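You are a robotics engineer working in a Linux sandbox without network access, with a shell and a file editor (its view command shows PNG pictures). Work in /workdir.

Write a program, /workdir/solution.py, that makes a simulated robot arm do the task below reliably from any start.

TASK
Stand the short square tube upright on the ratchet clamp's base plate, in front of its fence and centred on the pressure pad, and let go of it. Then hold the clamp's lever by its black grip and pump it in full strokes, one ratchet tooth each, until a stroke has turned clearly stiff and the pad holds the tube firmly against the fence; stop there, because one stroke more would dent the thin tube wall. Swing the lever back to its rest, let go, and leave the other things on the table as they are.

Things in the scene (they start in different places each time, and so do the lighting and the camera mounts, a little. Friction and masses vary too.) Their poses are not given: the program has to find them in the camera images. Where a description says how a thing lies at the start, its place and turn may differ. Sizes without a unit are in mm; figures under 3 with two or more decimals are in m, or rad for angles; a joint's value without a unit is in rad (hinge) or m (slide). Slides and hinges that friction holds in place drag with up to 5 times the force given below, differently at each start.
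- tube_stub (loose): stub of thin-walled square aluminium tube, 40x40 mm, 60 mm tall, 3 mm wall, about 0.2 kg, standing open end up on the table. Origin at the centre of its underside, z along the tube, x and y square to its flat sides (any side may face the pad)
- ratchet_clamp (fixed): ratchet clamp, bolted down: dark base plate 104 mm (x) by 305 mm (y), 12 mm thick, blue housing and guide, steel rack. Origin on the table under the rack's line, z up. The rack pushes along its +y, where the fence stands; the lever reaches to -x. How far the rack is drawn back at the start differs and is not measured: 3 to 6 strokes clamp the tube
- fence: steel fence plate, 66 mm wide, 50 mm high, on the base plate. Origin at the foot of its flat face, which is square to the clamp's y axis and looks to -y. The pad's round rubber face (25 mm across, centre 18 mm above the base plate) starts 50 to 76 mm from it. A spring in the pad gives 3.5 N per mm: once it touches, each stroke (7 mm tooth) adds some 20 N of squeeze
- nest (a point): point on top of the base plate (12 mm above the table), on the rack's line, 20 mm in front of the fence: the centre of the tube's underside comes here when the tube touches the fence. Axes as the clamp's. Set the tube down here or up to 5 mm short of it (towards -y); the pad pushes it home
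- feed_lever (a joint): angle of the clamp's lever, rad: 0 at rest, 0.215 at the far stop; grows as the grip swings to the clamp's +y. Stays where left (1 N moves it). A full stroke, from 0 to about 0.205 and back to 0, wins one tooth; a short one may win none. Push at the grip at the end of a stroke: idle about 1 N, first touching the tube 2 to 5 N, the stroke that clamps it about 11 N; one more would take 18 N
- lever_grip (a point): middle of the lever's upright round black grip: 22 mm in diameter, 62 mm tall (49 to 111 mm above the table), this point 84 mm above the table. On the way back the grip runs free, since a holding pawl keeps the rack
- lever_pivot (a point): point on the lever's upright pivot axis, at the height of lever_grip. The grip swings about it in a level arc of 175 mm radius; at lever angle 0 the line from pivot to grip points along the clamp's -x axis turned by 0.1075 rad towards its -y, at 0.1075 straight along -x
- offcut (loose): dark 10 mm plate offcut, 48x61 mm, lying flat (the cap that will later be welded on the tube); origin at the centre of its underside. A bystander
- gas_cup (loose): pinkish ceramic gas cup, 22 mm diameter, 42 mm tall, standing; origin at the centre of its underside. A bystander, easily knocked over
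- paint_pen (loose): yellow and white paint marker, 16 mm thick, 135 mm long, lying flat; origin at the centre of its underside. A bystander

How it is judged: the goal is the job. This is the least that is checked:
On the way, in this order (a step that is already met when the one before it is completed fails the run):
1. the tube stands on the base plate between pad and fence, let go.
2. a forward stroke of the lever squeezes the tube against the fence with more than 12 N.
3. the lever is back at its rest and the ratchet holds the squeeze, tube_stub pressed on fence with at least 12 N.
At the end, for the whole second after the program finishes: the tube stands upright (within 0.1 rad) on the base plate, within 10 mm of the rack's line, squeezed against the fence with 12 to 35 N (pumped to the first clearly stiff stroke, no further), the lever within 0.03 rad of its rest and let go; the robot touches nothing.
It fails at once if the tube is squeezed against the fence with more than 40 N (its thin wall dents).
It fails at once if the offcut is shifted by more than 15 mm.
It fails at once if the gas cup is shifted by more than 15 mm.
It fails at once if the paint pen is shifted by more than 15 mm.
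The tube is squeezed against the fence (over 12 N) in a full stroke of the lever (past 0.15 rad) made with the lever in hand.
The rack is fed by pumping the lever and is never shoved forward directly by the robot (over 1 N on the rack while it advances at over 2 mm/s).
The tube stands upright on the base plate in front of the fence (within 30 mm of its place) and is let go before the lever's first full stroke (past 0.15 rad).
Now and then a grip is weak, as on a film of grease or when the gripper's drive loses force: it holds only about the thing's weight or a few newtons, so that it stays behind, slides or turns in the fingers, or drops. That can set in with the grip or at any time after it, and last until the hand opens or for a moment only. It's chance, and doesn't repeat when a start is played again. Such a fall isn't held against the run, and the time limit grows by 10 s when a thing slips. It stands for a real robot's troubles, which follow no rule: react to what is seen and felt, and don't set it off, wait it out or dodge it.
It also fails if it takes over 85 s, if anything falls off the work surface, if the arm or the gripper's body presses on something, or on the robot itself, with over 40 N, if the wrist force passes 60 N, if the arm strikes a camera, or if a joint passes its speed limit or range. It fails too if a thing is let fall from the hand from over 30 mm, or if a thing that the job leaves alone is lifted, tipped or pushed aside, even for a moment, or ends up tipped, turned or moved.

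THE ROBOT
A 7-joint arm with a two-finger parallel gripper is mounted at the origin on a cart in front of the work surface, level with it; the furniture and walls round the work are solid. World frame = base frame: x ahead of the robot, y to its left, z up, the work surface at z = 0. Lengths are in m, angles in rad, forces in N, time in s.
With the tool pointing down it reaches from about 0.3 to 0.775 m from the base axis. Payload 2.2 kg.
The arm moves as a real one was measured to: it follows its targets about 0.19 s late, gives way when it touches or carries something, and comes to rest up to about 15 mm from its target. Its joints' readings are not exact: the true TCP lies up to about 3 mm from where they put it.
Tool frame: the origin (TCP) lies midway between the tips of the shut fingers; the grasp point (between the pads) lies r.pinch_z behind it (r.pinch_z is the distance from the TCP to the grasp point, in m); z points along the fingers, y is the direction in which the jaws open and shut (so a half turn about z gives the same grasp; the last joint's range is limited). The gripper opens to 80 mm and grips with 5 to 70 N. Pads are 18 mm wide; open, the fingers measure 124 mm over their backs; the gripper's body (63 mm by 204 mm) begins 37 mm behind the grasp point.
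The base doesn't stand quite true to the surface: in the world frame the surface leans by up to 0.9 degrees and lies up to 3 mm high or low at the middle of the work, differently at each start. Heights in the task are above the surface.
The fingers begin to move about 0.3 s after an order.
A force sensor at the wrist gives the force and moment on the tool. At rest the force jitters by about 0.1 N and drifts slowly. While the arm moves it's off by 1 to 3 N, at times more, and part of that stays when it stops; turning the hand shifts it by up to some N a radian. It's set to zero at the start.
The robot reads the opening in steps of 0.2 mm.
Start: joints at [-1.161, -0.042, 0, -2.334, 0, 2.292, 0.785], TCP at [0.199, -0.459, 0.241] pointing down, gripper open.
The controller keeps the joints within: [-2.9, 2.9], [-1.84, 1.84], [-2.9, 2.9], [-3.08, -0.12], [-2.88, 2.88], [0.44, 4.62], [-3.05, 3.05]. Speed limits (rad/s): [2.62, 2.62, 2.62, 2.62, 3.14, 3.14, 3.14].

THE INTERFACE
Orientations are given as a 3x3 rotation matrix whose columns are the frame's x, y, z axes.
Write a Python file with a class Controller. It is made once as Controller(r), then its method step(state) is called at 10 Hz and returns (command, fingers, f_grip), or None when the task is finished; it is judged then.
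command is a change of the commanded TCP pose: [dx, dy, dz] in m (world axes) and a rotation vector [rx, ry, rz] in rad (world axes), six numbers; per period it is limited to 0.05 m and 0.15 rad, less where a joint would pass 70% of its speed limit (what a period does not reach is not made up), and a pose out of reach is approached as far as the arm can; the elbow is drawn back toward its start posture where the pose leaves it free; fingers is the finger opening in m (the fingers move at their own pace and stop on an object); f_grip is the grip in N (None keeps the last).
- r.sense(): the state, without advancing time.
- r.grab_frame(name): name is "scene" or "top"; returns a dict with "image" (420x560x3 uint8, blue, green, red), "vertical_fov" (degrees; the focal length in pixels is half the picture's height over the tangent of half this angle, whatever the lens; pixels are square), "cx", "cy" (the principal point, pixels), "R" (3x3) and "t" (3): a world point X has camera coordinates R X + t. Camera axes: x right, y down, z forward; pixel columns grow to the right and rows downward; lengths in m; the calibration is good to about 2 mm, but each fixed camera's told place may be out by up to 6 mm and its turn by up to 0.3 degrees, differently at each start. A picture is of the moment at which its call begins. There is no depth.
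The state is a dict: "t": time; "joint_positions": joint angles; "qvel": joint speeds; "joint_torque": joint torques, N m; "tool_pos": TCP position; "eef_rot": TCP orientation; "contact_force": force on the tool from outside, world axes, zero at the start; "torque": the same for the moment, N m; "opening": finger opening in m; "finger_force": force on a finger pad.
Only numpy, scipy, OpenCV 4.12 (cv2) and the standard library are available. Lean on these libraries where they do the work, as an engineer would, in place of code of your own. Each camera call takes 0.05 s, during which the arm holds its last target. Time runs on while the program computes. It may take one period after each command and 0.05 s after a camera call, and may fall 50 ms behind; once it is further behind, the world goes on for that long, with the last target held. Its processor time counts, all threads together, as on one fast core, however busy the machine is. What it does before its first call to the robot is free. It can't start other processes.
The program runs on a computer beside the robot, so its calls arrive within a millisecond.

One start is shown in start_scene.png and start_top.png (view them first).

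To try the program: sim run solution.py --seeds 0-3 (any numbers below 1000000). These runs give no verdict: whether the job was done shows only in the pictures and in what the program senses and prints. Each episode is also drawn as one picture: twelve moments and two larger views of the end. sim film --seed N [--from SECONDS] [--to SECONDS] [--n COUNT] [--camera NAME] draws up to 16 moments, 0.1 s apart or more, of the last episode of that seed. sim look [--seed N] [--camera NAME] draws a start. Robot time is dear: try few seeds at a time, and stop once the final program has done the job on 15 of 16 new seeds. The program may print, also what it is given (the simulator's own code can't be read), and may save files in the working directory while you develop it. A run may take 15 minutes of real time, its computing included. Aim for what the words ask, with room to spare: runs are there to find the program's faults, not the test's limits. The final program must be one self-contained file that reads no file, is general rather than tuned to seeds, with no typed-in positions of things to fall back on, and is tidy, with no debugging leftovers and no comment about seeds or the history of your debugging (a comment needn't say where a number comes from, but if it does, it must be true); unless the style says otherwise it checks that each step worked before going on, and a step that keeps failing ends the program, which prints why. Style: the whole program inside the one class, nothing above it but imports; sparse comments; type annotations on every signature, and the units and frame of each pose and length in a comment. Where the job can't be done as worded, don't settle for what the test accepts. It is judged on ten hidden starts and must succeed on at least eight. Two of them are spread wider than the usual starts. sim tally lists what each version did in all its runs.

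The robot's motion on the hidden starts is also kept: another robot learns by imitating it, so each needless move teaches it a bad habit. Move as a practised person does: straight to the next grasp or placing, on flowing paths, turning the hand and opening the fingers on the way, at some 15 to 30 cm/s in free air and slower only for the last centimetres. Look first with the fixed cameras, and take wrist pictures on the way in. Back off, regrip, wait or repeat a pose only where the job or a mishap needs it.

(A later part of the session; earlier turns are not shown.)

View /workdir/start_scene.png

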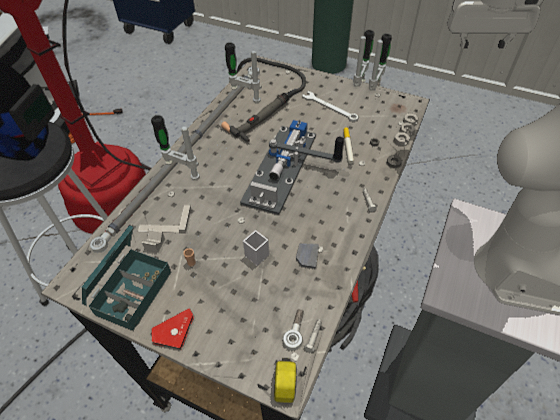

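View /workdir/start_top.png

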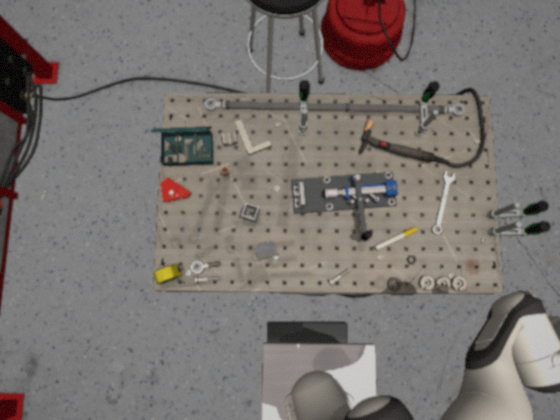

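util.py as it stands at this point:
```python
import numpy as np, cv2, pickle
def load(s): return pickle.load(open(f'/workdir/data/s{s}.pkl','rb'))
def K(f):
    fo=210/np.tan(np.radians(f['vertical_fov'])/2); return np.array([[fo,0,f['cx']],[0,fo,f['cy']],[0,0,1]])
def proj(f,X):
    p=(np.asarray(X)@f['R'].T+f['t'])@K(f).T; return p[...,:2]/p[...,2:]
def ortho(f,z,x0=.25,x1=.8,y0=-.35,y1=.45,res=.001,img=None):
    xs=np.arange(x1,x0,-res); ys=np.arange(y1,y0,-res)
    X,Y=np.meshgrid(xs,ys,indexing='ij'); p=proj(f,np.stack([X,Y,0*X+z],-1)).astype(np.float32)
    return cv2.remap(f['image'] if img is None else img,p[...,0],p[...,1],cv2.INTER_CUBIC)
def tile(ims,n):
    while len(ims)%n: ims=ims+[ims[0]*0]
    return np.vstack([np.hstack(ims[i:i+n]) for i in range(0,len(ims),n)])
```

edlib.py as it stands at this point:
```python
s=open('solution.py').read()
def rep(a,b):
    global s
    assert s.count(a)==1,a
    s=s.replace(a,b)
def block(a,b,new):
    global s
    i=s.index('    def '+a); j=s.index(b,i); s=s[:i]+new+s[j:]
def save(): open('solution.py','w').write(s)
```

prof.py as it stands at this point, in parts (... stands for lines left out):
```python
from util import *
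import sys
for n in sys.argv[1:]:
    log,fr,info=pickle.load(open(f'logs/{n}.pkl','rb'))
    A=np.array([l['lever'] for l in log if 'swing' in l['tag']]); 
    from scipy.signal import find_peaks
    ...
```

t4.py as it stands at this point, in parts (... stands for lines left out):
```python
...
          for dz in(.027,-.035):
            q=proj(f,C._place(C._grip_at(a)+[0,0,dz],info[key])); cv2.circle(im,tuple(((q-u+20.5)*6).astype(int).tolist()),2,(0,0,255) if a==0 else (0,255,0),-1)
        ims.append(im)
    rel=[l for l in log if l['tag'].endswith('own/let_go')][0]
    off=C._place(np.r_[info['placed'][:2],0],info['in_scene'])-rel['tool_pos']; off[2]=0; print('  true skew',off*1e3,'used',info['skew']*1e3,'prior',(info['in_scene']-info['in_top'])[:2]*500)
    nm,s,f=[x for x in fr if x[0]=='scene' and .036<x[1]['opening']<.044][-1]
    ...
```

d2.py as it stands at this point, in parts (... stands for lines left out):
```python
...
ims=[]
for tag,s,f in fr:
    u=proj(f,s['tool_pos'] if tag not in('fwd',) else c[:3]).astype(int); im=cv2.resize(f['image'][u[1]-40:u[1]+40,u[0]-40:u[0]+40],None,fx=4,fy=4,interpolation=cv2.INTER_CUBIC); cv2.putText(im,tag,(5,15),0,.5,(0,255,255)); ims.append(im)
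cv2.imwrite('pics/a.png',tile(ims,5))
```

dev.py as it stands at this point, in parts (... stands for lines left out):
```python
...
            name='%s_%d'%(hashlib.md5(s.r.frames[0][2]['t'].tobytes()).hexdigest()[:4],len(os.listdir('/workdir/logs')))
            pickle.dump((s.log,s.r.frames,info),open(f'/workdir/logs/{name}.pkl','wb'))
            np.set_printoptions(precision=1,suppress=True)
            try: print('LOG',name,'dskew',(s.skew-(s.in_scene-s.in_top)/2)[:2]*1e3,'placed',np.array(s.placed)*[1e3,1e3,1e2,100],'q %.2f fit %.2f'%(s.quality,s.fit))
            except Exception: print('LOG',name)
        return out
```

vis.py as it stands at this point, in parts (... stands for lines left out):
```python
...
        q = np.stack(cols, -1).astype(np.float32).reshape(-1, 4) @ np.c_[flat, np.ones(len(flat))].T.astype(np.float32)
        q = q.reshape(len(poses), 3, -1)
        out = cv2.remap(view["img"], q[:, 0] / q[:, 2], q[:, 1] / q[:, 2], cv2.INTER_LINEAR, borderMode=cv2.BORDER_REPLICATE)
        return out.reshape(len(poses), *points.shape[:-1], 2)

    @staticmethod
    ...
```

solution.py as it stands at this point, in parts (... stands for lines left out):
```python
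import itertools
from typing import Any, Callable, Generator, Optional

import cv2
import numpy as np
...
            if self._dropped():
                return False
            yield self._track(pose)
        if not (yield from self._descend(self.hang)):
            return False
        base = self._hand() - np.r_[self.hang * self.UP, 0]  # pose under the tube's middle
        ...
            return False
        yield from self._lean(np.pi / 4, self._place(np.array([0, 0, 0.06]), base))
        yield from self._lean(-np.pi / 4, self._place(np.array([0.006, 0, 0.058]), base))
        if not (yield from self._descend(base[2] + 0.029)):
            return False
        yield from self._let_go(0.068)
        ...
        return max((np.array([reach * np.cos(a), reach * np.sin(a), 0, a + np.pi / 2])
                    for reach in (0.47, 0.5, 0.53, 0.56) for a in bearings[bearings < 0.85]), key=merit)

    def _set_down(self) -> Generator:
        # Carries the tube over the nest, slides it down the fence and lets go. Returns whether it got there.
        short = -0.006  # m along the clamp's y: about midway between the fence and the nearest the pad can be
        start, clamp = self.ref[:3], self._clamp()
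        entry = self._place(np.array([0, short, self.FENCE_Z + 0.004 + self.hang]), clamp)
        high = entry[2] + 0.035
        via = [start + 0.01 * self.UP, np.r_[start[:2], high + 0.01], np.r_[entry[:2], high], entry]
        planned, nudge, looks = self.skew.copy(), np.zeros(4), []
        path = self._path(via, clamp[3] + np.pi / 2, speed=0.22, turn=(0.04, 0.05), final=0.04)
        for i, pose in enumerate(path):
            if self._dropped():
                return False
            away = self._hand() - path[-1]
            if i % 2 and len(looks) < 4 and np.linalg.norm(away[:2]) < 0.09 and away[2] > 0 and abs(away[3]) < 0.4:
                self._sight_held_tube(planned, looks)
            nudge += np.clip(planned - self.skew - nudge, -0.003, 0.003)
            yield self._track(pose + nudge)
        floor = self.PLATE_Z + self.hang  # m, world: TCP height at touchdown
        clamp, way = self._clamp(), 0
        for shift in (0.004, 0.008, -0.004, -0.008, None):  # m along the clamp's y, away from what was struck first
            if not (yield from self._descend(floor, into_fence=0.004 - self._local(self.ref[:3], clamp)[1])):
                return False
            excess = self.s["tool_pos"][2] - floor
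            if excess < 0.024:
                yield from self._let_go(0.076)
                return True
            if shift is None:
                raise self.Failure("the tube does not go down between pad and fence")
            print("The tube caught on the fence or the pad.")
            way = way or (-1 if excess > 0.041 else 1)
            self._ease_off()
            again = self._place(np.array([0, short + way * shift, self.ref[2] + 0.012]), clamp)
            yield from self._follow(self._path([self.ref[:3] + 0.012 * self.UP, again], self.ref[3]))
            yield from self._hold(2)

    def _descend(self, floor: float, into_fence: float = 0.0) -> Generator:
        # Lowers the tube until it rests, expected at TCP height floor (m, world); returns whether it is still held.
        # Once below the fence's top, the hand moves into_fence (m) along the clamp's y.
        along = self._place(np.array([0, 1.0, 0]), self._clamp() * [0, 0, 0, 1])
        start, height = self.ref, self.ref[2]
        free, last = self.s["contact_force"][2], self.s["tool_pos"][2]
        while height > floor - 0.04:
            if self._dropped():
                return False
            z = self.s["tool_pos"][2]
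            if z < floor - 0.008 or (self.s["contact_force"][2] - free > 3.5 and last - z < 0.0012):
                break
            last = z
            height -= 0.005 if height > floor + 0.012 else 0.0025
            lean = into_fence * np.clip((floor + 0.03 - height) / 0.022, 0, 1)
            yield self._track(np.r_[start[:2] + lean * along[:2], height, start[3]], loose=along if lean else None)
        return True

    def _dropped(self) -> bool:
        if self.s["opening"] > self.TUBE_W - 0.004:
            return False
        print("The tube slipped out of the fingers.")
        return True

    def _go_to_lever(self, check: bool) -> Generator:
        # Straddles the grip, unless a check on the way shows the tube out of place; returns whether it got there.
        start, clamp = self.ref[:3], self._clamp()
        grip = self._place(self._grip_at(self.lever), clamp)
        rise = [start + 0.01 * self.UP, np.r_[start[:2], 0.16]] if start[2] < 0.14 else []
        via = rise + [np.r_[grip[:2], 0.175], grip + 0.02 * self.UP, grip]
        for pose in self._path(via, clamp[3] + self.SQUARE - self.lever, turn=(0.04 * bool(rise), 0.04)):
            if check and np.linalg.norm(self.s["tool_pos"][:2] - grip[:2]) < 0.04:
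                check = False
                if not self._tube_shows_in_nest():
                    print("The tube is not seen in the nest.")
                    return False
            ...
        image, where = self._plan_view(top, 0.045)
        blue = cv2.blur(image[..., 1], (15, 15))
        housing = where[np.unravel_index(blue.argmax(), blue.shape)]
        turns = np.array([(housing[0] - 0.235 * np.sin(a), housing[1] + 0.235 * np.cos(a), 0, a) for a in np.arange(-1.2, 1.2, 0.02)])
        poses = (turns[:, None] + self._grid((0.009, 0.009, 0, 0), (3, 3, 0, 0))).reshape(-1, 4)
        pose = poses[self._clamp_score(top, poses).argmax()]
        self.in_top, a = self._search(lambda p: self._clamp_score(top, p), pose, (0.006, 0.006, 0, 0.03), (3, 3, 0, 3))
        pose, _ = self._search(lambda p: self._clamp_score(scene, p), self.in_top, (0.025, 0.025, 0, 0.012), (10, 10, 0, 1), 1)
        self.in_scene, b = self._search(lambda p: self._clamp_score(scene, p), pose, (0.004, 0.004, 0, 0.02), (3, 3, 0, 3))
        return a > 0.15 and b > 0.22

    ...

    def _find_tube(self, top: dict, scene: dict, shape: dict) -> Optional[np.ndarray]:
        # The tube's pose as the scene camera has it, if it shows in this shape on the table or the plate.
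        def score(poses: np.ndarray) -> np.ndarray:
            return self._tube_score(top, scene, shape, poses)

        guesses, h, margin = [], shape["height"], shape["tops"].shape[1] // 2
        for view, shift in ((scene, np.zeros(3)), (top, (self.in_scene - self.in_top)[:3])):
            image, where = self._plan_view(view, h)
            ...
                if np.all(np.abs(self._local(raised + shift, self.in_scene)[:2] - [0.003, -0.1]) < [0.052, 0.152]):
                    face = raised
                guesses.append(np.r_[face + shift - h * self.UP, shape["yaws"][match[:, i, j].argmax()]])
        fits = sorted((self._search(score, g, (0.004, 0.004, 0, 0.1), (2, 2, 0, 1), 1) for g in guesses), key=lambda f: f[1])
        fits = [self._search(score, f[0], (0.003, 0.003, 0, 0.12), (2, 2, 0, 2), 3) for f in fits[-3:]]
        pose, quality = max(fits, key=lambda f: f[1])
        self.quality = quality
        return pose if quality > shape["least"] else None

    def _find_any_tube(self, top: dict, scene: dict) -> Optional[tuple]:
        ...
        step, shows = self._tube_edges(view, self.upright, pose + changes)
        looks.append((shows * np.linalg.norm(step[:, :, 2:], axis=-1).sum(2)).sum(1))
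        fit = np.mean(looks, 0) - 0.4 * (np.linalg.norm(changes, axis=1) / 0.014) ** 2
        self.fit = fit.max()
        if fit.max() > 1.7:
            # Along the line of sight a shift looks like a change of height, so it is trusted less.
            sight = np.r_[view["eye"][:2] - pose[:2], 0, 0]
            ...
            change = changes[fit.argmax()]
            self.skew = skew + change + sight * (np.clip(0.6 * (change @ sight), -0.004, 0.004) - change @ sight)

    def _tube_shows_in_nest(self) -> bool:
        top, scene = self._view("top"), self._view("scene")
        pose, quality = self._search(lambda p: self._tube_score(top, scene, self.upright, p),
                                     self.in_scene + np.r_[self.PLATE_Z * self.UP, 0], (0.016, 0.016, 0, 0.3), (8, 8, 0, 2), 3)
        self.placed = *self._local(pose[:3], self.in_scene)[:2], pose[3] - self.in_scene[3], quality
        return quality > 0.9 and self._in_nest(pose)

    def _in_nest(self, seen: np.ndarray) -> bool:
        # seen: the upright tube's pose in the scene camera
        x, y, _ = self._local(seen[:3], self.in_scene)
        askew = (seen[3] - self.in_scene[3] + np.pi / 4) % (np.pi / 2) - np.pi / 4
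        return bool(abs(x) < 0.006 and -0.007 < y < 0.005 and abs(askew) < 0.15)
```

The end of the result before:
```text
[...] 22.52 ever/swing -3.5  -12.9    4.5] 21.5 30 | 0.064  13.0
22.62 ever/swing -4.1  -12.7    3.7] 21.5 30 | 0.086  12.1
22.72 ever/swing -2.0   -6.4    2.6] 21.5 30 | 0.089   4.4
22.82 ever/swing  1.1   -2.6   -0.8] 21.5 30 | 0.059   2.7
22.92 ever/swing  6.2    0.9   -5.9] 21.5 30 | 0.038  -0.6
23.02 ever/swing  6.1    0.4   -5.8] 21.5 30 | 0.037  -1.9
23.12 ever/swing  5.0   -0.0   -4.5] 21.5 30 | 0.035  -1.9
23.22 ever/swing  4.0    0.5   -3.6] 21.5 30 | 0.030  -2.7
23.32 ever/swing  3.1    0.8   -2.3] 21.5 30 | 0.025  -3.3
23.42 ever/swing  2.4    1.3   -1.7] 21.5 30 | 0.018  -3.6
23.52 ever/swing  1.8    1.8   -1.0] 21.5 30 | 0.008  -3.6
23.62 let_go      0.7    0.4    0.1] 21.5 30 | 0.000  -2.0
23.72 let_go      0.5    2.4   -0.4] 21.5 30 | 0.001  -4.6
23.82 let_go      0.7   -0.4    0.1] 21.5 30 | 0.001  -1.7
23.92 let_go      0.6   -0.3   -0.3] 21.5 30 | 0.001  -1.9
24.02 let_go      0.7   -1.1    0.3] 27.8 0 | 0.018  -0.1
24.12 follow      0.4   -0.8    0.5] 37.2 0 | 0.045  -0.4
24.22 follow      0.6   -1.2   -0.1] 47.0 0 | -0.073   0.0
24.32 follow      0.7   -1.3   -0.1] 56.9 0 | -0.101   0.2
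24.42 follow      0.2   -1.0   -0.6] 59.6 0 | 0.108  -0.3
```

```bash
cd /workdir; cat > fin.py <<'E'
from util import *
import sys,glob,os
from solution import Controller
np.set_printoptions(precision=1,suppress=True,linewidth=170,formatter={'float':lambda x:'%5.1f'%x})
class R:
    pinch_z=.0088
    def grab_frame(s,n): return s.d[n]
    def sense(s): return s.st
ims=[];E=[]
for n in sys.argv[1:]:
    log,fr,info=pickle.load(open(f'logs/{n}.pkl','rb')); r=R(); r.st=fr[0][1]; c=Controller(r); c.in_top,c.in_scene=info['in_top'],info['in_scene']
    r.d=dict(top=fr[-2][2],scene=fr[-1][2]); T,S=c._view('top'),c._view('scene')
    p,q=c._search(lambda p:c._tube_score(T,S,c.upright,p),c.in_scene+[0,0,.012,0],(.012,.012,0,.2),(8,8,0,4),4); f=c._find_tube(T,S,c.upright)
    rel=[l for l in log if l['tag'].endswith('own/let_go')][-1]; h=c._local(rel['tool_pos'],c.in_scene-rel['skew']); prior=c._local(rel['tool_pos'],(c.in_scene+c.in_top)/2)
    e=np.r_[c._local(p[:3],c.in_scene)[:2],p[3]-c.in_scene[3]]*1e3; print(n,'final',e,'q %.2f'%q,'found',f is not None and c._in_nest(f),'hand',h[:2]*1e3,'vis err x %.1f prior err x %.1f'%(e[0]-h[0]*1e3,e[0]-prior[0]*1e3)); E.append([e[0],e[0]-h[0]*1e3,e[0]-prior[0]*1e3,h[0]*1e3])
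    u=proj(fr[-1][2],c._place(np.array([0,-.01,.035]),c.in_scene)).astype(int); im=cv2.resize(fr[-1][2]['image'][u[1]-28:u[1]+28,u[0]-28:u[0]+28],None,fx=4,fy=4,interpolation=cv2.INTER_CUBIC)
    X,Y=np.meshgrid(np.linspace(.07,-.07,224),np.linspace(.05,-.09,224),indexing='ij'); uv=proj(fr[-2][2],c._place(np.stack([X,Y,np.where(Y<-.022,.03,.066)],-1).reshape(-1,3),c.in_top).reshape(224,224,3)).astype(np.float32)
    t=cv2.remap(fr[-2][2]['image'],uv[...,0],uv[...,1],cv2.INTER_CUBIC); t[112,::4]=(0,0,255); cv2.putText(im,n,(3,14),0,.45,(0,255,255)); ims.append(np.hstack([im,t]))
print('mean',np.mean(E,0),'sd',np.std(E,0)); cv2.imwrite('pics/a.png',tile(ims,4))
E
python3 fin.py 016e_2 0b7f_4 b068_6 9b63_5 6181_3 229b_7 a84b_8 b94e_9 d9fa_12 ca72_13 d9fa_14 ca72_15 aa0f_16 d9f6_17
```

View /workdir/pics/a.png

```text
016e_2 final [ -0.4  -0.1  21.2] q 1.61 found True hand [  1.2  -1.7] vis err x -1.6 prior err x -1.3
0b7f_4 final [ -1.5  -0.7  -8.0] q 1.60 found True hand [  0.4  -3.3] vis err x -1.9 prior err x -1.9
b068_6 final [  2.0  -0.3  20.0] q 1.76 found True hand [  1.7  -2.2] vis err x 0.2 prior err x -2.7
9b63_5 final [  1.1   0.2  23.2] q 1.53 found True hand [  0.1   0.9] vis err x 1.0 prior err x 1.0
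6181_3 final [  2.1   0.8  30.0] q 1.74 found True hand [  2.0  -1.3] vis err x 0.1 prior err x -3.1
229b_7 final [  1.5  -1.5  39.6] q 1.61 found True hand [ -0.1   1.6] vis err x 1.6 prior err x 1.6
a84b_8 final [  4.3   1.1   9.6] q 1.53 found True hand [  1.1   2.5] vis err x 3.2 prior err x -0.7
b94e_9 final [  0.4   0.3  33.2] q 1.61 found True hand [  1.4  -0.9] vis err x -0.9 prior err x 3.3
d9fa_12 final [  2.6  -1.1 -11.2] q 1.63 found True hand [  1.4  -3.7] vis err x 1.2 prior err x -2.2
ca72_13 final [  3.6   0.3  72.0] q 1.47 found True hand [  1.1   0.4] vis err x 2.4 prior err x 2.7
d9fa_14 final [ -0.6  -1.1  16.8] q 1.61 found True hand [  1.4  -4.2] vis err x -2.0 prior err x -1.9
ca72_15 final [  4.4   0.5  81.2] q 1.50 found True hand [  0.8   1.9] vis err x 3.5 prior err x 2.9
aa0f_16 final [  2.3   0.4  -1.6] q 1.60 found True hand [  0.6  -0.4] vis err x 1.7 prior err x 0.8
d9f6_17 final [  0.6  -0.6  -1.6] q 1.47 found True hand [  1.6  -3.2] vis err x -1.0 prior err x -1.8
mean [  1.6   0.5  -0.2   1.1] sd [  1.7   1.8   2.1   0.6]
```

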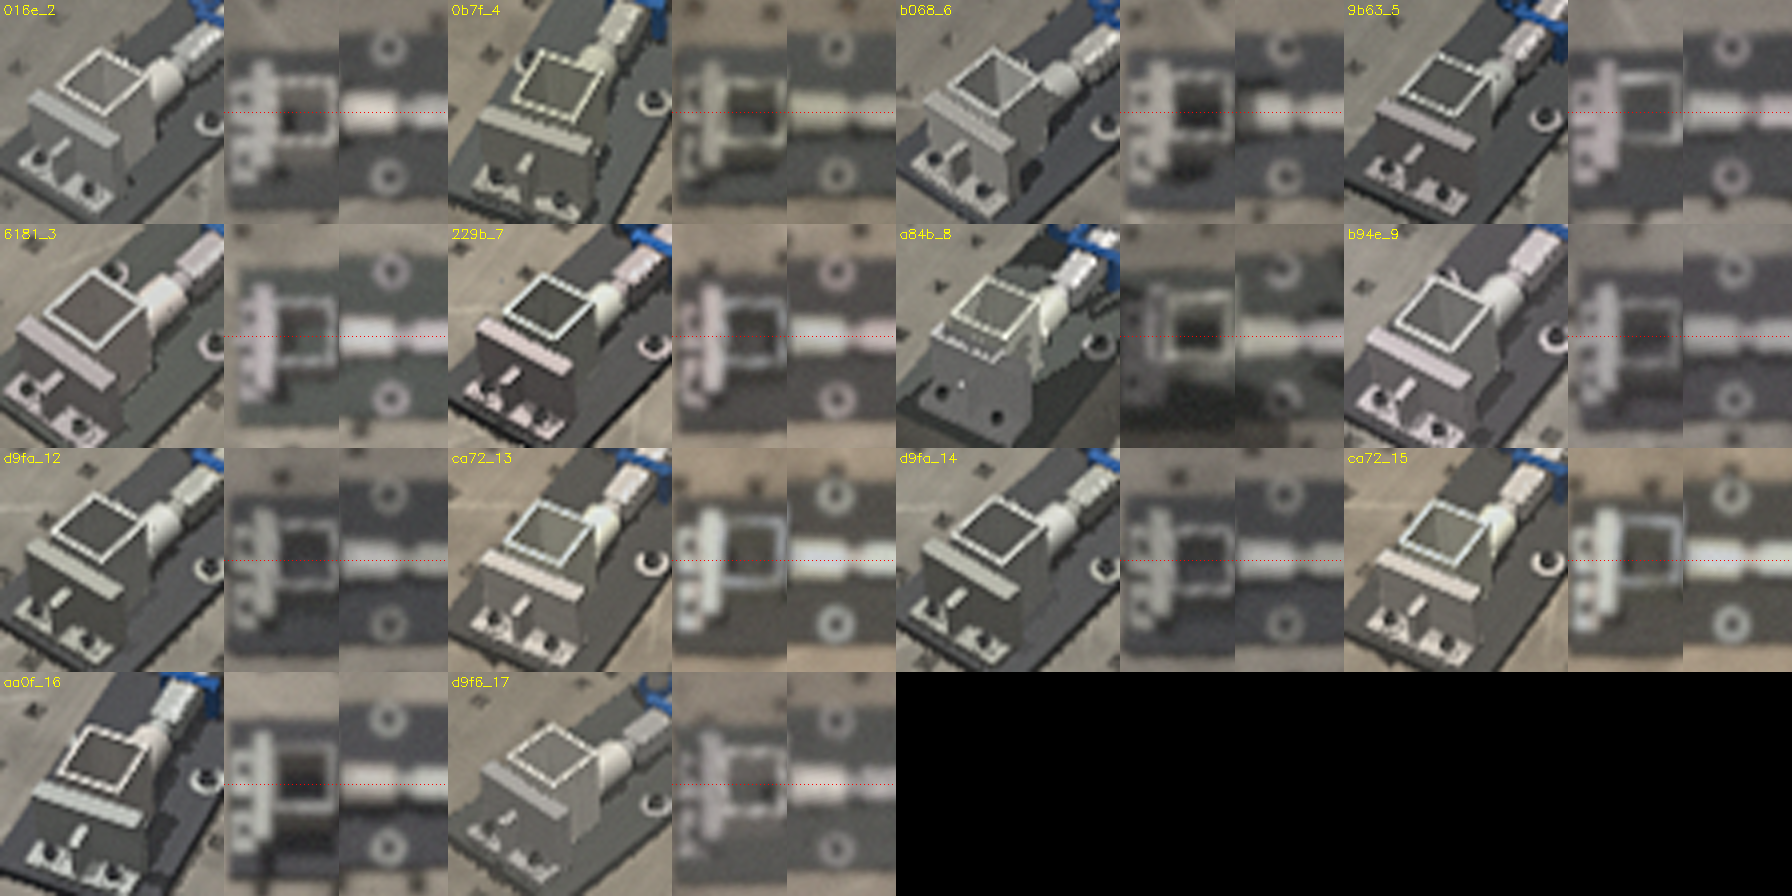

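```bash
cd /workdir; cat > ed6.py <<'E'
from edlib import *
rep("        self.quality = quality\n","")
rep("        self.fit = fit.max()\n","")
block('_tube_shows_in_nest','    def _in_nest','''    def _tube_shows_in_nest(self) -> bool:
        score = partial(self._tube_score, self._view("top"), self._view("scene"), self.upright)
        nest = self.in_scene + np.r_[self.PLATE_Z * self.UP, 0]
        pose, quality = self._search(score, nest, (0.016, 0.016, 0, 0.3), (8, 8, 0, 2), 3)
        return quality > 0.9 and self._in_nest(pose)

''')
rep("abs(askew) < 0.15","abs(askew) < 0.2")
rep("import itertools\n","import itertools\nfrom functools import partial\n")
rep("""        def score(poses: np.ndarray) -> np.ndarray:
            return self._tube_score(top, scene, shape, poses)

""","""        score = partial(self._tube_score, top, scene, shape)
""")
rep("key=lambda f: f[1])\n        fits","key=itemgetter(1))\n        fits")
rep("key=lambda f: f[1])","key=itemgetter(1))")
rep("from typing","from operator import itemgetter\nfrom typing")
rep("""        pose = poses[self._clamp_score(top, poses).argmax()]
""","""        above, aslant = partial(self._clamp_score, top), partial(self._clamp_score, scene)
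        pose = poses[above(poses).argmax()]
""")
rep("lambda p: self._clamp_score(top, p)","above")
rep("lambda p: self._clamp_score(scene, p), self.in_top","aslant, self.in_top")
rep("lambda p: self._clamp_score(scene, p)","aslant")
rep("""        turns = np.array([(housing[0] - 0.235 * np.sin(a), housing[1] + 0.235 * np.cos(a), 0, a) for a in np.arange(-1.2, 1.2, 0.02)])
""","""        yaws = np.arange(-1.2, 1.2, 0.02)
        turns = np.c_[housing + 0.235 * np.c_[-np.sin(yaws), np.cos(yaws)], 0 * yaws, yaws]  # the nest is 0.235 m from it
""")
block('_set_down','    def _dropped','''    def _set_down(self) -> Generator:
        # Carries the tube over the nest, slides it down the fence and lets go. Returns whether it got there.
        short = -0.006  # m along the clamp's y: about midway between the fence and the nearest the pad can be
        if not (yield from self._carry(short)):
            return False
        floor = self.PLATE_Z + self.hang  # m, world: TCP height at touchdown
        way = 0
        for shift in (0, 0.004, 0.008, -0.004, -0.008):  # m along the clamp's y, away from what was struck first
            y = short + way * shift
            over = self._place(np.array([0, y, 0]), self._clamp())
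            if way:
                print("The tube caught on the fence or the pad.")
                self._ease_off()
                above = self.ref[:3] + 0.012 * self.UP
                yield from self._follow(self._path([above, np.r_[over[:2], above[2]]], self.ref[3]))
                yield from self._hold(2)
            if not (yield from self._descend(over[:2], floor, into_fence=0.004 - y)):
                return False
            excess = self.s["tool_pos"][2] - floor  # m; the pad's top is about 0.031 over the plate, the fence's 0.05
            if excess < 0.024:
                yield from self._let_go(0.076)
                return True
            way = way or (-1 if excess > 0.041 else 1)
        raise self.Failure("the tube does not go down between pad and fence")

    def _carry(self, y: float) -> Generator:
        # Brings the tube just above the fence's top at y (m, clamp frame), sighting it on the way in.
        # Returns whether it is still held.
        start, clamp = self.ref[:3], self._clamp()
        entry = self._place(np.array([0, y, self.FENCE_Z + 0.004 + self.hang]), clamp)
        grip = self._place(self._grip_at(self.lever), clamp)
        past_grip = np.linalg.norm(np.linspace(start, entry)[:, :2] - grip[:2], axis=1).min() < 0.065
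        high = entry[2] + (0.085 if past_grip else 0.035)  # m, world
        via = [start + 0.01 * self.UP, np.r_[start[:2], high + 0.01], np.r_[entry[:2], high], entry]
        planned, nudge, looks = self.skew.copy(), np.zeros(4), []
        path = self._path(via, clamp[3] + np.pi / 2, speed=0.22, turn=(0.04, 0.05), final=0.04)
        for i, pose in enumerate(path):
            if self._dropped():
                return False
            away = self._hand() - path[-1]
            if i % 2 and len(looks) < 4 and np.linalg.norm(away[:2]) < 0.09 and away[2] > 0 and abs(away[3]) < 0.4:
                self._sight_held_tube(planned, looks)
            nudge += np.clip(planned - self.skew - nudge, -0.003, 0.003)
            yield self._track(pose + nudge)
        return True

    def _descend(self, over: np.ndarray, floor: float, into_fence: float = 0.0) -> Generator:
        # Lowers the TCP at over (x, y) until the tube rests, expected at height floor (m, world); below the fence's top
        # it also moves into_fence (m) along the clamp's y. Returns whether the tube is still held.
        along = self._place(np.array([0, 1.0, 0]), self._clamp() * [0, 0, 0, 1])
        height, free, last = self.ref[2], self.s["contact_force"][2], self.s["tool_pos"][2]
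        while height > floor - 0.04:
            if self._dropped():
                return False
            z = self.s["tool_pos"][2]
            if z < floor - 0.008 or (self.s["contact_force"][2] - free > 3.5 and last - z < 0.0012):
                break
            last = z
            height -= 0.005 if height > floor + 0.012 else 0.0025
            lean = into_fence * np.clip((floor + 0.03 - height) / 0.022, 0, 1)
            yield self._track(np.r_[over + lean * along[:2], height, self.ref[3]], loose=along if lean else None)
        return True

''')
rep("self._descend(self.hang)","self._descend(spot[:2], self.hang)")
rep("self._descend(base[2] + 0.029)","self._descend(self.ref[:2], base[2] + 0.029)")
save()
E
python3 ed6.py
python3 - <<'E'
s=open('wrap.txt').read()
i=s.index("            try: print('LOG'"); j=s.index("        return out")
open('wrap.txt','w').write(s[:i]+"            print('LOG',name)\n"+s[j:])
E
cat > inj3.txt <<'E'
Logged=Controller
class Controller(Logged):
    done=False
    def _carry(s,y):
        if s.done: return (yield from super()._carry(y))
        s.done=True; s.skew=s.skew-np.r_[OFF,0,0]; s._sight_held_tube=lambda a,b:None
        r=yield from super()._carry(y); del s._sight_held_tube; return r
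E
for w in "11 [0.009,0]" "12 [0.002,0.010]"; do set -- $w; (cat solution.py wrap.txt; echo "OFF=$2"; cat inj3.txt) > dev_inj.py; sim run dev_inj.py --seeds $1; done; cat solution.py
```

```text
seed 11: ran (27.85 s, 0.15 s of it while the program computed)
  peaks (forces smoothed over 0.04 s; joint_speed as a share of its limit): {'wrist_N': 17.19, 'joint_speed': 0.37}
  printed:
    Stroke 1: 5.1 N
    Stroke 2: 4.5 N
    Stroke 3: 5.9 N
    Stroke 4: 6.9 N
    Stroke 5: 16.5 N
    LOG 2f94_18
seed 11 drawn, picture: /workdir/pics/film_43_11.png
1 run
seed 12: ran (30.46 s, 0.16 s of it while the program computed)
  peaks (forces smoothed over 0.04 s; joint_speed as a share of its limit): {'wrist_N': 14.98, 'joint_speed': 0.35}
  printed:
    The tube caught on the fence or the pad.
    Stroke 1: 5.0 N
    Stroke 2: 4.3 N
    Stroke 3: 3.9 N
    Stroke 4: 4.3 N
    Stroke 5: 7.1 N
    Stroke 6: 15.2 N
    LOG 44f9_19
seed 12 drawn, picture: /workdir/pics/film_44_12.png
1 run
import itertools
from functools import partial
from operator import itemgetter
from typing import Any, Callable, Generator, Optional

import cv2
import numpy as np
from scipy.interpolate import BSpline
from scipy.spatial.transform import Rotation


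class Controller:
    """Stands the tube in the ratchet clamp and pumps the lever until a stroke turns stiff.

    A pose is [x, y, z, yaw] in m and rad, world frame, unless a comment says otherwise; the hand's
    yaw is that of the tool's x axis, with the fingers pointing down. The clamp frame has the clamp's
    axes and its origin on the table under the nest.
    """

    class Failure(Exception):
        pass

    DT = 0.1  # s
    PLATE_Z = 0.012  # m above the table
    FENCE_Z = 0.062  # m above the table
    TUBE_H = 0.060  # m
    TUBE_W = 0.040  # m
    GRASP_Z = 0.034  # m, TCP above the tube's underside
    PIVOT = np.array([0.0347, -0.1378, 0.084])  # m, clamp frame
    ARM = 0.175  # m, pivot to grip
    GRIP_W = 0.022  # m
    SQUARE = 0.1075  # rad, lever angle at which it points along the clamp's -x
    FAR = 0.215  # rad, lever's far stop
    FULL = 0.205  # rad, end of a full stroke
    SPRING = 86.0  # N/rad at the grip while the pad presses on the tube
    GIVE = 0.0022  # m/N, the arm's compliance along the stroke
    STIFF = 5.5  # N at the grip, over the idle stroke's push
    UP = np.array([0.0, 0.0, 1.0])

    def __init__(self, r: Any) -> None:
        self.r = r
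        cv2.setNumThreads(1)
        self.clamp_probes = self._clamp_model()
        self.upright, self.lying = self._tube_model(True), self._tube_model(False)
        self.s = r.sense()
        self.sent_pos = self.s["tool_pos"].copy()  # m, world
        self.sent_rot = Rotation.from_matrix(self.s["eef_rot"])
        self.ref = self._hand()  # pose the hand should follow
        self.tilt = 0.0  # rad about the tool's y axis; positive points the fingers along its x
        self.trail = [np.r_[self.s["t"], self.ref, self.tilt]]  # time (s), pose and tilt of the latest references
        self.velocity = np.zeros(3)  # m/s, world
        self.trim = np.zeros(6)  # m and rad, world: learnt sag of the arm
        self.fingers, self.squeeze = 0.08, 40.0  # m, N
        self.plan = self._job()

    def step(self, state: dict) -> Optional[tuple]:
        self.s = state
        try:
            return next(self.plan, None)
        except self.Failure as why:
            print("Stopped:", why)
            return None

    # ---- the job ----

    def _job(self) -> Generator:
        seen = yield from self._survey()
        for _ in range(5):
            if (yield from self._load(seen)):
                break
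            seen = None
        else:
            raise self.Failure("the tube could not be stood in the nest")
        yield from self._pump()
        yield from self._let_go(0.06)
        yield from self._follow(self._path([self.ref[:3] + 0.07 * self.UP], self.ref[3]))
        yield from self._hold(2)

    def _survey(self) -> Generator:
        # Locates the clamp, its lever and the clutter; returns the tube's pose in the scene camera, if it shows.
        top, scene = self._view("top"), self._view("scene")
        if not self._find_clamp(top, scene):
            _, top, scene = yield from self._look_round(self._find_clamp, (-0.8, -1.4), "the clamp")
        self.skew = np.r_[(self.in_scene - self.in_top)[:3] / 2, 0]  # m, world: scene camera's reading minus the arm's
        self.lever = self._lever_angle(top, scene)  # rad
        self.obstacles = self._find_obstacles(top)  # m, world, as the scene camera has them
        seen = self._find_tube(top, scene, self.upright)
        if seen is not None:
            self.obstacles = self.obstacles[np.linalg.norm(self.obstacles - seen[:3], axis=1) > 0.042]
        return seen

    def _clamp(self) -> np.ndarray:
        # The clamp frame's pose as the arm has it.
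        return self.in_scene - self.skew

    def _load(self, seen: Optional[np.ndarray]) -> Generator:
        # One try at getting the tube (pose in the scene camera, if known) into the nest and the hand to the lever.
        shape = self.upright
        if seen is None:
            (seen, shape), _, _ = yield from self._look_round(self._find_any_tube, (-0.5, -0.9, -0.2), "the tube")
        if shape is self.upright and self._in_nest(seen):
            return (yield from self._go_to_lever(check=False))
        tube = seen - self.skew
        if shape is self.upright:
            held = yield from self._pick(tube, self._grasp_yaw(tube), self.GRASP_Z, 0.08)
        else:
            held = yield from self._pick_lying(tube)
        return held and (yield from self._set_down()) and (yield from self._go_to_lever(check=True))

    def _look_round(self, find: Callable, bearings: tuple, thing: str) -> Generator:
        # Moves the arm and its shadow to bearings (rad about the base) until find succeeds; returns that and the views.
        self.fingers = 0.08
        if self.tilt:
            yield from self._lean(0.0, self._pinch() + 0.08 * self.UP)
        for bearing in bearings:
            lookout = np.array([0.42 * np.cos(bearing), 0.42 * np.sin(bearing), 0.23])  # m, world
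            rise = [np.r_[self.ref[:2], z] for z in (0.12, 0.2) if z > self.ref[2] + 0.02]
            path = self._path(rise + [lookout], self.ref[3], speed=0.2)
            for i, pose in enumerate(path + [path[-1]] * 4):
                if i % 5 == 4 and self.s["tool_pos"][2] > 0.13:
                    top, scene = self._view("top"), self._view("scene")
                    found = find(top, scene)
                    if found:
                        return found, top, scene
                yield self._track(pose)
        raise self.Failure(f"{thing} is not to be seen")

    def _room(self, tcp: np.ndarray, yaw: float, tilt: float = 0.0) -> float:
        # Least gap (m) between the obstacles and the open hand with its TCP at tcp (m, world); yaw and tilt in rad.
        points = self._down(yaw, tilt).inv().apply(self.obstacles - self.skew[:3] - tcp)
        # fingers, body and wrist: centre along z, half sizes; m, tool frame
        boxes = ((-0.023, (0.012, 0.062, 0.023)), (-0.08, (0.032, 0.102, 0.034)), (-0.2, (0.06, 0.06, 0.09)))
        return min(float((np.abs(points - z * self.UP) - half).max(1).min()) for z, half in boxes)

    def _grasp_yaw(self, tube: np.ndarray) -> float:
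        # Hand yaw (rad) square to the upright tube (pose) that leaves room for the hand and little to turn later.
        goal = self._clamp()[3] + np.pi / 2

        def cost(yaw: float) -> float:
            room = self._room(tube[:3] + (self.GRASP_Z - 0.004) * self.UP, yaw)
            return 300 * max(0.015 - room, 0) + abs(yaw - goal) + 0.5 * abs(yaw - self.ref[3])

        nearest = goal - (goal - tube[3]) % (np.pi / 2)
        return min((nearest, nearest + np.pi / 2, nearest - np.pi / 2), key=cost)

    def _pick(self, tube: np.ndarray, yaw: float, height: float, width: float) -> Generator:
        # Takes the tube (pose) from above: hand at yaw (rad), TCP height (m) over its underside, open to width (m).
        grasp = tube[:3] + height * self.UP
        via = [grasp + 0.14 * self.UP, grasp + 0.02 * self.UP, grasp]
        if np.linalg.norm(grasp[:2] - self.ref[:2]) > 0.35:
            middle = (grasp[:2] + self.ref[:2]) / 2
            via.insert(0, np.r_[middle * max(1, 0.42 / np.linalg.norm(middle)), 0.22])
        self.fingers = width
        push = []
        for pose in self._path(via, yaw, turn=(0, 0.09)):
            push.append(self.s["contact_force"][2])
            if pose[2] < grasp[2] + 0.04 and push[-1] - np.median(push[-8:]) > 8:
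                print("The fingers struck something beside the tube.")
                return False
            yield self._track(pose)
        return (yield from self._grip_tube(tube[2]))

    def _grip_tube(self, base: float) -> Generator:
        # base: m, world height of the tube's underside. Returns whether the tube is in the hand.
        width = yield from self._close(40.0)
        self.hang = self.s["tool_pos"][2] - base  # m, TCP to the tube's underside
        if abs(width - self.TUBE_W) < 0.004:
            return True
        print("The tube is not square in the fingers.")
        yield from self._let_go(0.08)
        return False

    def _pick_lying(self, tube: np.ndarray) -> Generator:
        # Takes a toppled tube (pose, x along it) to a clear spot and stands it up; returns whether it is held upright.
        print("The tube lies on its side.")
        if not (yield from self._pick(tube, tube[3] % np.pi, 0.021, 0.068)):
            return False
        spot, start = self._clear_spot(tube), self.ref[:3]
        via = [start + 0.01 * self.UP, np.r_[start[:2], 0.16], np.r_[spot[:2], 0.16], np.r_[spot[:2], self.hang + 0.03],
               np.r_[spot[:2], self.hang + 0.012]]
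        for pose in self._path(via, spot[3], speed=0.2, turn=(0.07, 0.04)):
            if self._dropped():
                return False
            yield self._track(pose)
        if not (yield from self._descend(spot[:2], self.hang)):
            return False
        base = self._hand() - np.r_[self.hang * self.UP, 0]  # pose under the tube's middle
        yield from self._let_go(0.068)
        yield from self._lean(np.pi / 4, self._place(np.array([-0.008, 0, 0.026]), base))
        if not (yield from self._grip_tube(base[2])):
            return False
        yield from self._lean(np.pi / 4, self._place(np.array([0, 0, 0.06]), base))
        yield from self._lean(-np.pi / 4, self._place(np.array([0.006, 0, 0.058]), base))
        if not (yield from self._descend(self.ref[:2], base[2] + 0.029)):
            return False
        yield from self._let_go(0.068)
        yield from self._lean(0.0, base[:3] + (self.GRASP_Z + self.r.pinch_z) * self.UP)
        return (yield from self._grip_tube(base[2]))

    def _clear_spot(self, tube: np.ndarray) -> np.ndarray:
        # A pose on the table near the tube (pose), with room for the hand to lean either way across the arm.
        def merit(spot: np.ndarray) -> float:
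            room = min(self._room(spot[:3] + 0.008 * self.UP, spot[3], tilt) for tilt in (-np.pi / 4, 0, np.pi / 4))
            footprint = np.linalg.norm(self.obstacles[:, :2] - self.skew[:2] - spot[:2], axis=1).min() - 0.036
            return min(room, footprint, 0.025) - 0.02 * np.linalg.norm(spot[:2] - tube[:2])

        bearings = np.arctan2(*self._clamp()[1::-1]) + np.arange(0.15, 0.65, 0.06)
        return max((np.array([reach * np.cos(a), reach * np.sin(a), 0, a + np.pi / 2])
                    for reach in (0.47, 0.5, 0.53, 0.56) for a in bearings[bearings < 0.85]), key=merit)

    def _set_down(self) -> Generator:
        # Carries the tube over the nest, slides it down the fence and lets go. Returns whether it got there.
        short = -0.006  # m along the clamp's y: about midway between the fence and the nearest the pad can be
        if not (yield from self._carry(short)):
            return False
        floor = self.PLATE_Z + self.hang  # m, world: TCP height at touchdown
        way = 0
        for shift in (0, 0.004, 0.008, -0.004, -0.008):  # m along the clamp's y, away from what was struck first
            y = short + way * shift
            over = self._place(np.array([0, y, 0]), self._clamp())
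            if way:
                print("The tube caught on the fence or the pad.")
                self._ease_off()
                above = self.ref[:3] + 0.012 * self.UP
                yield from self._follow(self._path([above, np.r_[over[:2], above[2]]], self.ref[3]))
                yield from self._hold(2)
            if not (yield from self._descend(over[:2], floor, into_fence=0.004 - y)):
                return False
            excess = self.s["tool_pos"][2] - floor  # m; the pad's top is about 0.031 over the plate, the fence's 0.05
            if excess < 0.024:
                yield from self._let_go(0.076)
                return True
            way = way or (-1 if excess > 0.041 else 1)
        raise self.Failure("the tube does not go down between pad and fence")

    def _carry(self, y: float) -> Generator:
        # Brings the tube just above the fence's top at y (m, clamp frame), sighting it on the way in.
        # Returns whether it is still held.
        start, clamp = self.ref[:3], self._clamp()
        entry = self._place(np.array([0, y, self.FENCE_Z + 0.004 + self.hang]), clamp)
        grip = self._place(self._grip_at(self.lever), clamp)
        past_grip = np.linalg.norm(np.linspace(start, entry)[:, :2] - grip[:2], axis=1).min() < 0.065
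        high = entry[2] + (0.085 if past_grip else 0.035)  # m, world
        via = [start + 0.01 * self.UP, np.r_[start[:2], high + 0.01], np.r_[entry[:2], high], entry]
        planned, nudge, looks = self.skew.copy(), np.zeros(4), []
        path = self._path(via, clamp[3] + np.pi / 2, speed=0.22, turn=(0.04, 0.05), final=0.04)
        for i, pose in enumerate(path):
            if self._dropped():
                return False
            away = self._hand() - path[-1]
            if i % 2 and len(looks) < 4 and np.linalg.norm(away[:2]) < 0.09 and away[2] > 0 and abs(away[3]) < 0.4:
                self._sight_held_tube(planned, looks)
            nudge += np.clip(planned - self.skew - nudge, -0.003, 0.003)
            yield self._track(pose + nudge)
        return True

    def _descend(self, over: np.ndarray, floor: float, into_fence: float = 0.0) -> Generator:
        # Lowers the TCP at over (x, y) until the tube rests, expected at height floor (m, world); below the fence's top
        # it also moves into_fence (m) along the clamp's y. Returns whether the tube is still held.
        along = self._place(np.array([0, 1.0, 0]), self._clamp() * [0, 0, 0, 1])
        height, free, last = self.ref[2], self.s["contact_force"][2], self.s["tool_pos"][2]
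        while height > floor - 0.04:
            if self._dropped():
                return False
            z = self.s["tool_pos"][2]
            if z < floor - 0.008 or (self.s["contact_force"][2] - free > 3.5 and last - z < 0.0012):
                break
            last = z
< truncated lines 293-533 >
...nce goes to where the hand is.
        self.ref = np.r_[self.s["tool_pos"], self.ref[3]]
        self.trail = [np.r_[self.s["t"], self.ref, self.tilt]]
        self.velocity = np.zeros(3)
        self.trim[:3] *= 0.5

    def _let_go(self, width: float) -> Generator:
        # Opens the fingers to width (m) and waits until they are off the thing.
        held, self.fingers = self.s["opening"], width
        self._ease_off()
        for _ in range(15):
            yield self._track(self.ref)
            if self.s["opening"] > min(held + 0.008, width - 0.002):
                return
        raise self.Failure("the fingers do not open")

    # ---- seeing ----

    def _view(self, name: str) -> dict:
        # img: log brightness, blueness and greenness; P: projection from the world (m) to pixels; eye: m, world
        f = self.r.grab_frame(name)
        focal = f["image"].shape[0] / 2 / np.tan(np.radians(f["vertical_fov"]) / 2)
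        lens = np.array([[focal, 0, f["cx"]], [0, focal, f["cy"]], [0, 0, 1]])
        b, g, r = cv2.split(np.log(cv2.GaussianBlur(f["image"].astype(np.float32), (0, 0), 0.6) + 8))
        return {"img": cv2.merge([(b + g + r) / 3, b - r, g - (b + r) / 2]), "P": lens @ np.c_[f["R"], f["t"]], "eye": -f["R"].T @ f["t"]}

    @staticmethod
    def _place(points: np.ndarray, pose: np.ndarray) -> np.ndarray:
        # From the frame at pose to the world; m.
        return points @ Rotation.from_euler("z", pose[3]).as_matrix().T + pose[:3]

    @staticmethod
    def _local(points: np.ndarray, pose: np.ndarray) -> np.ndarray:
        # From the world to the frame at pose; m.
        return (points - pose[:3]) @ Rotation.from_euler("z", pose[3]).as_matrix()

    @staticmethod
    def _sample(view: dict, points: np.ndarray, poses: np.ndarray) -> np.ndarray:
        # The picture's values at an object's points (m, its own frame), for each of its poses.
        c, s, P = np.cos(poses[:, 3:]), np.sin(poses[:, 3:]), view["P"]
        columns = [c * P[:, 0] + s * P[:, 1], c * P[:, 1] - s * P[:, 0], 0 * c + P[:, 2], poses[:, :3] @ P[:, :3].T + P[:, 3]]
        flat = np.insert(points.reshape(-1, 3), 3, 1, axis=1).astype(np.float32)
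        q = (np.stack(columns, -1).astype(np.float32).reshape(-1, 4) @ flat.T).reshape(len(poses), 3, -1)
        values = cv2.remap(view["img"], q[:, 0] / q[:, 2], q[:, 1] / q[:, 2], cv2.INTER_LINEAR, borderMode=cv2.BORDER_REPLICATE)
        return values.reshape(len(poses), *points.shape[:-1], 3)

    @staticmethod
    def _grid(span: Any, cells: Any) -> np.ndarray:
        # Pose changes up to span (m and rad) either way, in so many cells per side.
        return np.array(list(itertools.product(*[np.linspace(-s, s, 2 * n + 1) for s, n in zip(span, cells)])))

    def _search(self, score: Callable, pose: np.ndarray, span: tuple, cells: tuple, rounds: int = 4) -> tuple:
        # Coarse-to-fine search round a pose; returns the best pose and its score.
        for _ in range(rounds):
            poses = pose + self._grid(span, cells)
            values = score(poses)
            pose, span, cells = poses[values.argmax()], 0.8 * np.array(span) / np.maximum(cells, 1), np.minimum(cells, 2)
        return pose, float(values.max())

    @staticmethod
    def _plan_view(view: dict, z: float) -> tuple:
        # The area in reach seen square-on at height z (m) in 2 mm cells, and each cell's x and y (m, world).
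        x, y = np.meshgrid(np.arange(0.26, 0.80, 0.002), np.arange(-0.45, 0.54, 0.002), indexing="ij")
        P = view["P"]
        to_image = np.c_[P[:, 1] * 0.002, P[:, 0] * 0.002, P @ [x[0, 0], y[0, 0], z, 1]]
        image = cv2.warpPerspective(view["img"], to_image, x.shape[::-1], flags=cv2.INTER_LINEAR | cv2.WARP_INVERSE_MAP,
                                    borderMode=cv2.BORDER_REPLICATE)
        return image, np.dstack([x, y])

    def _clamp_model(self) -> np.ndarray:
        # Pairs of a brighter and a darker point; m, clamp frame.
        turn = np.arange(12) * np.pi / 6
        circle = np.c_[np.cos(turn), np.sin(turn), 0 * turn]
        pairs = []
        for x, y in itertools.product((0.0445, -0.0373), (-0.0537, -0.2384)):
            washer = np.array([x, y, 0.0145])
            pairs += [(washer + 0.0085 * u, washer + dark * u) for u in circle for dark in (0.003, 0.0135)]
        bolt = np.r_[self.PIVOT[:2], 0.0575]
        pairs += [(bolt + 0.004 * u, bolt + 0.011 * u) for u in circle]
        for side in (-1, 1):  # the fence's top and the rack
            z = self.FENCE_Z
            pairs += [((x, 0.026 + side * 0.0035, z), (x, 0.026 + side * 0.0085, z)) for x in np.linspace(-0.029, 0.029, 12)]
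            pairs += [((side * 0.0305, y, z), (side * 0.0355, y, z)) for y in np.linspace(0.022, 0.030, 5)]
            pairs += [((side * 0.007, y, 0.037), (side * 0.013, y, 0.037)) for y in np.linspace(-0.212, -0.160, 8)]
        return np.array(pairs)

    def _clamp_score(self, view: dict, poses: np.ndarray) -> np.ndarray:
        v = self._sample(view, self.clamp_probes, poses)[..., 0]
        return np.tanh((v[..., 0] - v[..., 1]) / 0.6).mean(1)

    def _find_clamp(self, top: dict, scene: dict) -> bool:
        # Sets in_top and in_scene, the clamp frame's pose as each camera has it, starting from the blue housing.
        image, where = self._plan_view(top, 0.045)
        blue = cv2.blur(image[..., 1], (15, 15))
        housing = where[np.unravel_index(blue.argmax(), blue.shape)]
        yaws = np.arange(-1.2, 1.2, 0.02)
        turns = np.c_[housing + 0.235 * np.c_[-np.sin(yaws), np.cos(yaws)], 0 * yaws, yaws]  # the nest is 0.235 m from it
        poses = (turns[:, None] + self._grid((0.009, 0.009, 0, 0), (3, 3, 0, 0))).reshape(-1, 4)
        above, aslant = partial(self._clamp_score, top), partial(self._clamp_score, scene)
        pose = poses[above(poses).argmax()]
        self.in_top, a = self._search(above, pose, (0.006, 0.006, 0, 0.03), (3, 3, 0, 3))
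        pose, _ = self._search(aslant, self.in_top, (0.025, 0.025, 0, 0.012), (10, 10, 0, 1), 1)
        self.in_scene, b = self._search(aslant, pose, (0.004, 0.004, 0, 0.02), (3, 3, 0, 3))
        return a > 0.15 and b > 0.22

    def _grip_at(self, angle: float) -> np.ndarray:
        # The middle of the grip (m, clamp frame) at a lever angle (rad).
        return self.PIVOT + self.ARM * np.array([-np.cos(angle - self.SQUARE), np.sin(angle - self.SQUARE), 0])

    def _lever_angle(self, top: dict, scene: dict) -> float:
        # The angle (rad) at which the black grip's outline stands out best.
        angles = np.linspace(0, self.FAR, 87)
        flanks = [(0, s, z) for s in (-1, 1) for z in np.linspace(-0.02, 0.02, 4)]
        cap = [(np.cos(a), np.sin(a), 0.027) for a in np.linspace(-1.5, 1.5, 11)]
        outline = np.array(flanks + cap)[:, None] * [(0.014, 0.014, 1), (0.008, 0.008, 1)]  # m: just outside, just inside
        contrast = 0
        for view, clamp in ((top, self.in_top), (scene, self.in_scene)):
            centre = self._place(np.array([self._grip_at(a) for a in angles]), clamp)
            ray = centre - view["eye"]
            v = self._sample(view, outline, np.c_[centre, np.arctan2(ray[:, 1], ray[:, 0])])[..., 0]
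            contrast = contrast + (v[..., 0] - v[..., 1]).mean(1)
        return float(angles[contrast.argmax()])

    def _find_obstacles(self, top: dict) -> np.ndarray:
        # Points (m, world, as the scene camera has them) on the clamp and on whatever is not the table's colour.
        parts = [(x, 0.026, self.FENCE_Z) for x in np.linspace(-0.033, 0.033, 7)]
        parts += [(x, y, 0.045) for x in (-0.014, 0.014) for y in np.arange(-0.25, -0.04, 0.012)]
        parts += [(x, y, self.PLATE_Z) for x in np.linspace(-0.049, 0.055, 6) for y in np.linspace(-0.253, 0.052, 16)]
        grip = self._grip_at(self.lever)
        parts += [(x, y, 0.058) for x, y, _ in np.linspace(self.PIVOT, grip, 12)]
        parts += [(grip[0] + x, grip[1] + y, z) for x in (-0.01, 0.01) for y in (-0.01, 0.01) for z in (0.07, 0.09, 0.111)]
        points = [self._place(np.array(parts), self.in_scene)]
        for sign, least, z in ((-1, 0.2, 0.042), (1, 0.13, 0.01)):  # warm things are as tall as the cup, cool ones flat
            image, where = self._plan_view(top, z)
            tint = sign * (cv2.blur(image[..., 1], (3, 3)) - np.median(image[..., 1]))
            places = where[::3, ::3][tint[::3, ::3] > least] + (self.in_scene - self.in_top)[:2]
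            points.append(np.insert(places, 2, z, axis=1))
        return np.vstack(points)

    def _tube_model(self, upright: bool) -> dict:
        # probes: pairs of points astride the edges, indexed [side, edge, sample, point]; m, from under its middle
        # tops: the top seen square-on in 2 mm cells, at each of yaws (rad)
        half = np.array([self.TUBE_W if upright else self.TUBE_H, self.TUBE_W]) / 2
        h = self.TUBE_H if upright else self.TUBE_W
        probes = []
        for k in range(4):
            d, w = half[k % 2], half[1 - k % 2]
            run, rise = np.linspace(0.004 - w, w - 0.004, 7), np.linspace(0.005, h - 0.007, 7)
            side = [[((d - 0.0015, y, h), (d + 0.0035, y, h)) for y in run],  # top against the outside
                    [((d - 0.0015, y, h), (d - 0.0065, y, h)) if upright else  # rim against the bore
                     ((d - 0.004, y, h), (d + 0.002, y, h)) for y in run],
                    [((d, y, 0.003), (d + 0.0025, y, 0)) for y in run],  # foot
                    [((d, w - 0.003, z), (d, w + 0.003, z)) for z in rise],  # corners
                    [((d, 0.003 - w, z), (d, -0.003 - w, z)) for z in rise]]
            probes.append(self._place(np.array(side), np.array([0, 0, 0, k * np.pi / 2])))
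        n = 14 if upright else 19
        x, y = np.meshgrid(*[np.arange(-n, n + 1) * 0.002] * 2, indexing="ij")
        yaws = np.arange(9 if upright else 18) * np.pi / 18
        out = np.array([np.maximum(abs(np.cos(a) * x + np.sin(a) * y) - half[0], abs(np.cos(a) * y - np.sin(a) * x) - half[1])
                        for a in yaws])
        tops = np.exp(-((out + 0.0015) / 0.003) ** 2) if upright else -np.tanh(out / 0.002)
        return {"probes": np.array(probes), "tops": tops.astype(np.float32), "yaws": yaws, "height": h,
                "least": 1.2 if upright else 1.6}

    def _tube_edges(self, view: dict, shape: dict, poses: np.ndarray) -> tuple:
        # Per pose: the step in colour across each edge, saturating at 1, and how well each side shows.
        v = self._sample(view, shape["probes"], poses)
        step = (v[..., 0, :] - v[..., 1, :]) / np.float32([0.22, 0.1, 0.06])
        size = np.linalg.norm(step, axis=-1, keepdims=True) + 1e-6
        ray = view["eye"] - poses[:, :3]
        facing = np.cos(np.arctan2(ray[:, 1:2], ray[:, :1]) - poses[:, 3:] - np.arange(4) * np.pi / 2)
        shows = np.clip(facing * np.hypot(ray[:, :1], ray[:, 1:2]) / ray[:, 2:] / 0.3, 0, 1)
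        return (step * np.tanh(size) / size).mean(3), shows

    def _tube_score(self, top: dict, scene: dict, shape: dict, poses: np.ndarray) -> np.ndarray:
        # poses: as the scene camera has them
        total = 0
        for view, shift in ((scene, 0), (top, (self.in_top - self.in_scene) * [1, 1, 0, 0])):
            step, shows = self._tube_edges(view, shape, poses + shift)
            edge = np.linalg.norm(step, axis=-1)
            total = total + (step[:, :, :2, 0].sum(2) + 0.5 * edge[:, :, 0] + shows * edge[:, :, 2:].sum(2)).sum(1) / 10
        return total

    def _find_tube(self, top: dict, scene: dict, shape: dict) -> Optional[np.ndarray]:
        # The tube's pose as the scene camera has it, if it shows in this shape on the table or the plate.
        score = partial(self._tube_score, top, scene, shape)
        guesses, h, margin = [], shape["height"], shape["tops"].shape[1] // 2
        for view, shift in ((scene, np.zeros(3)), (top, (self.in_scene - self.in_top)[:3])):
            image, where = self._plan_view(view, h)
            grey = image[..., 0].copy()
            match = np.array([cv2.matchTemplate(grey, face, cv2.TM_CCOEFF_NORMED) for face in shape["tops"]])
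            best = match.max(0)
            peaks = np.argwhere(best == cv2.dilate(best, np.ones((9, 9))))
            for i, j in peaks[np.argsort(-best[tuple(peaks.T)])[:12]]:
                face = np.r_[where[i + margin, j + margin], h]
                raised = face + (view["eye"] - face) * self.PLATE_Z / (view["eye"][2] - h)
                if np.all(np.abs(self._local(raised + shift, self.in_scene)[:2] - [0.003, -0.1]) < [0.052, 0.152]):
                    face = raised
                guesses.append(np.r_[face + shift - h * self.UP, shape["yaws"][match[:, i, j].argmax()]])
        fits = sorted((self._search(score, g, (0.004, 0.004, 0, 0.1), (2, 2, 0, 1), 1) for g in guesses), key=itemgetter(1))
        fits = [self._search(score, f[0], (0.003, 0.003, 0, 0.12), (2, 2, 0, 2), 3) for f in fits[-3:]]
        pose, quality = max(fits, key=itemgetter(1))
        return pose if quality > shape["least"] else None

    def _find_any_tube(self, top: dict, scene: dict) -> Optional[tuple]:
        for shape in (self.upright, self.lying):
            seen = self._find_tube(top, scene, shape)
            if seen is not None:
                return seen, shape
        return None

    def _sight_held_tube(self, skew: np.ndarray, looks: list) -> None:
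        # Corrects skew (m, world) by where the held tube's outline shows; looks gathers each picture's scores.
        view = self._view("scene")
        pose = self._hand() + np.r_[self.hang * self.s["eef_rot"][:, 2], 0] + skew
        changes = self._grid((0.014, 0.014, 0, 0), (14, 14, 0, 0))
        step, shows = self._tube_edges(view, self.upright, pose + changes)
        looks.append((shows * np.linalg.norm(step[:, :, 2:], axis=-1).sum(2)).sum(1))
        fit = np.mean(looks, 0) - 0.4 * (np.linalg.norm(changes, axis=1) / 0.014) ** 2
        if fit.max() > 1.7:
            # Along the line of sight a shift looks like a change of height, so it is trusted less.
            sight = np.r_[view["eye"][:2] - pose[:2], 0, 0]
            sight /= np.linalg.norm(sight)
            change = changes[fit.argmax()]
            self.skew = skew + change + sight * (np.clip(0.6 * (change @ sight), -0.004, 0.004) - change @ sight)

    def _tube_shows_in_nest(self) -> bool:
        score = partial(self._tube_score, self._view("top"), self._view("scene"), self.upright)
        nest = self.in_scene + np.r_[self.PLATE_Z * self.UP, 0]
        pose, quality = self._search(score, nest, (0.016, 0.016, 0, 0.3), (8, 8, 0, 2), 3)
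        return quality > 0.9 and self._in_nest(pose)

    def _in_nest(self, seen: np.ndarray) -> bool:
        # seen: the upright tube's pose in the scene camera
        x, y, _ = self._local(seen[:3], self.in_scene)
        askew = (seen[3] - self.in_scene[3] + np.pi / 4) % (np.pi / 2) - np.pi / 4
        return bool(abs(x) < 0.006 and -0.007 < y < 0.005 and abs(askew) < 0.2)
```

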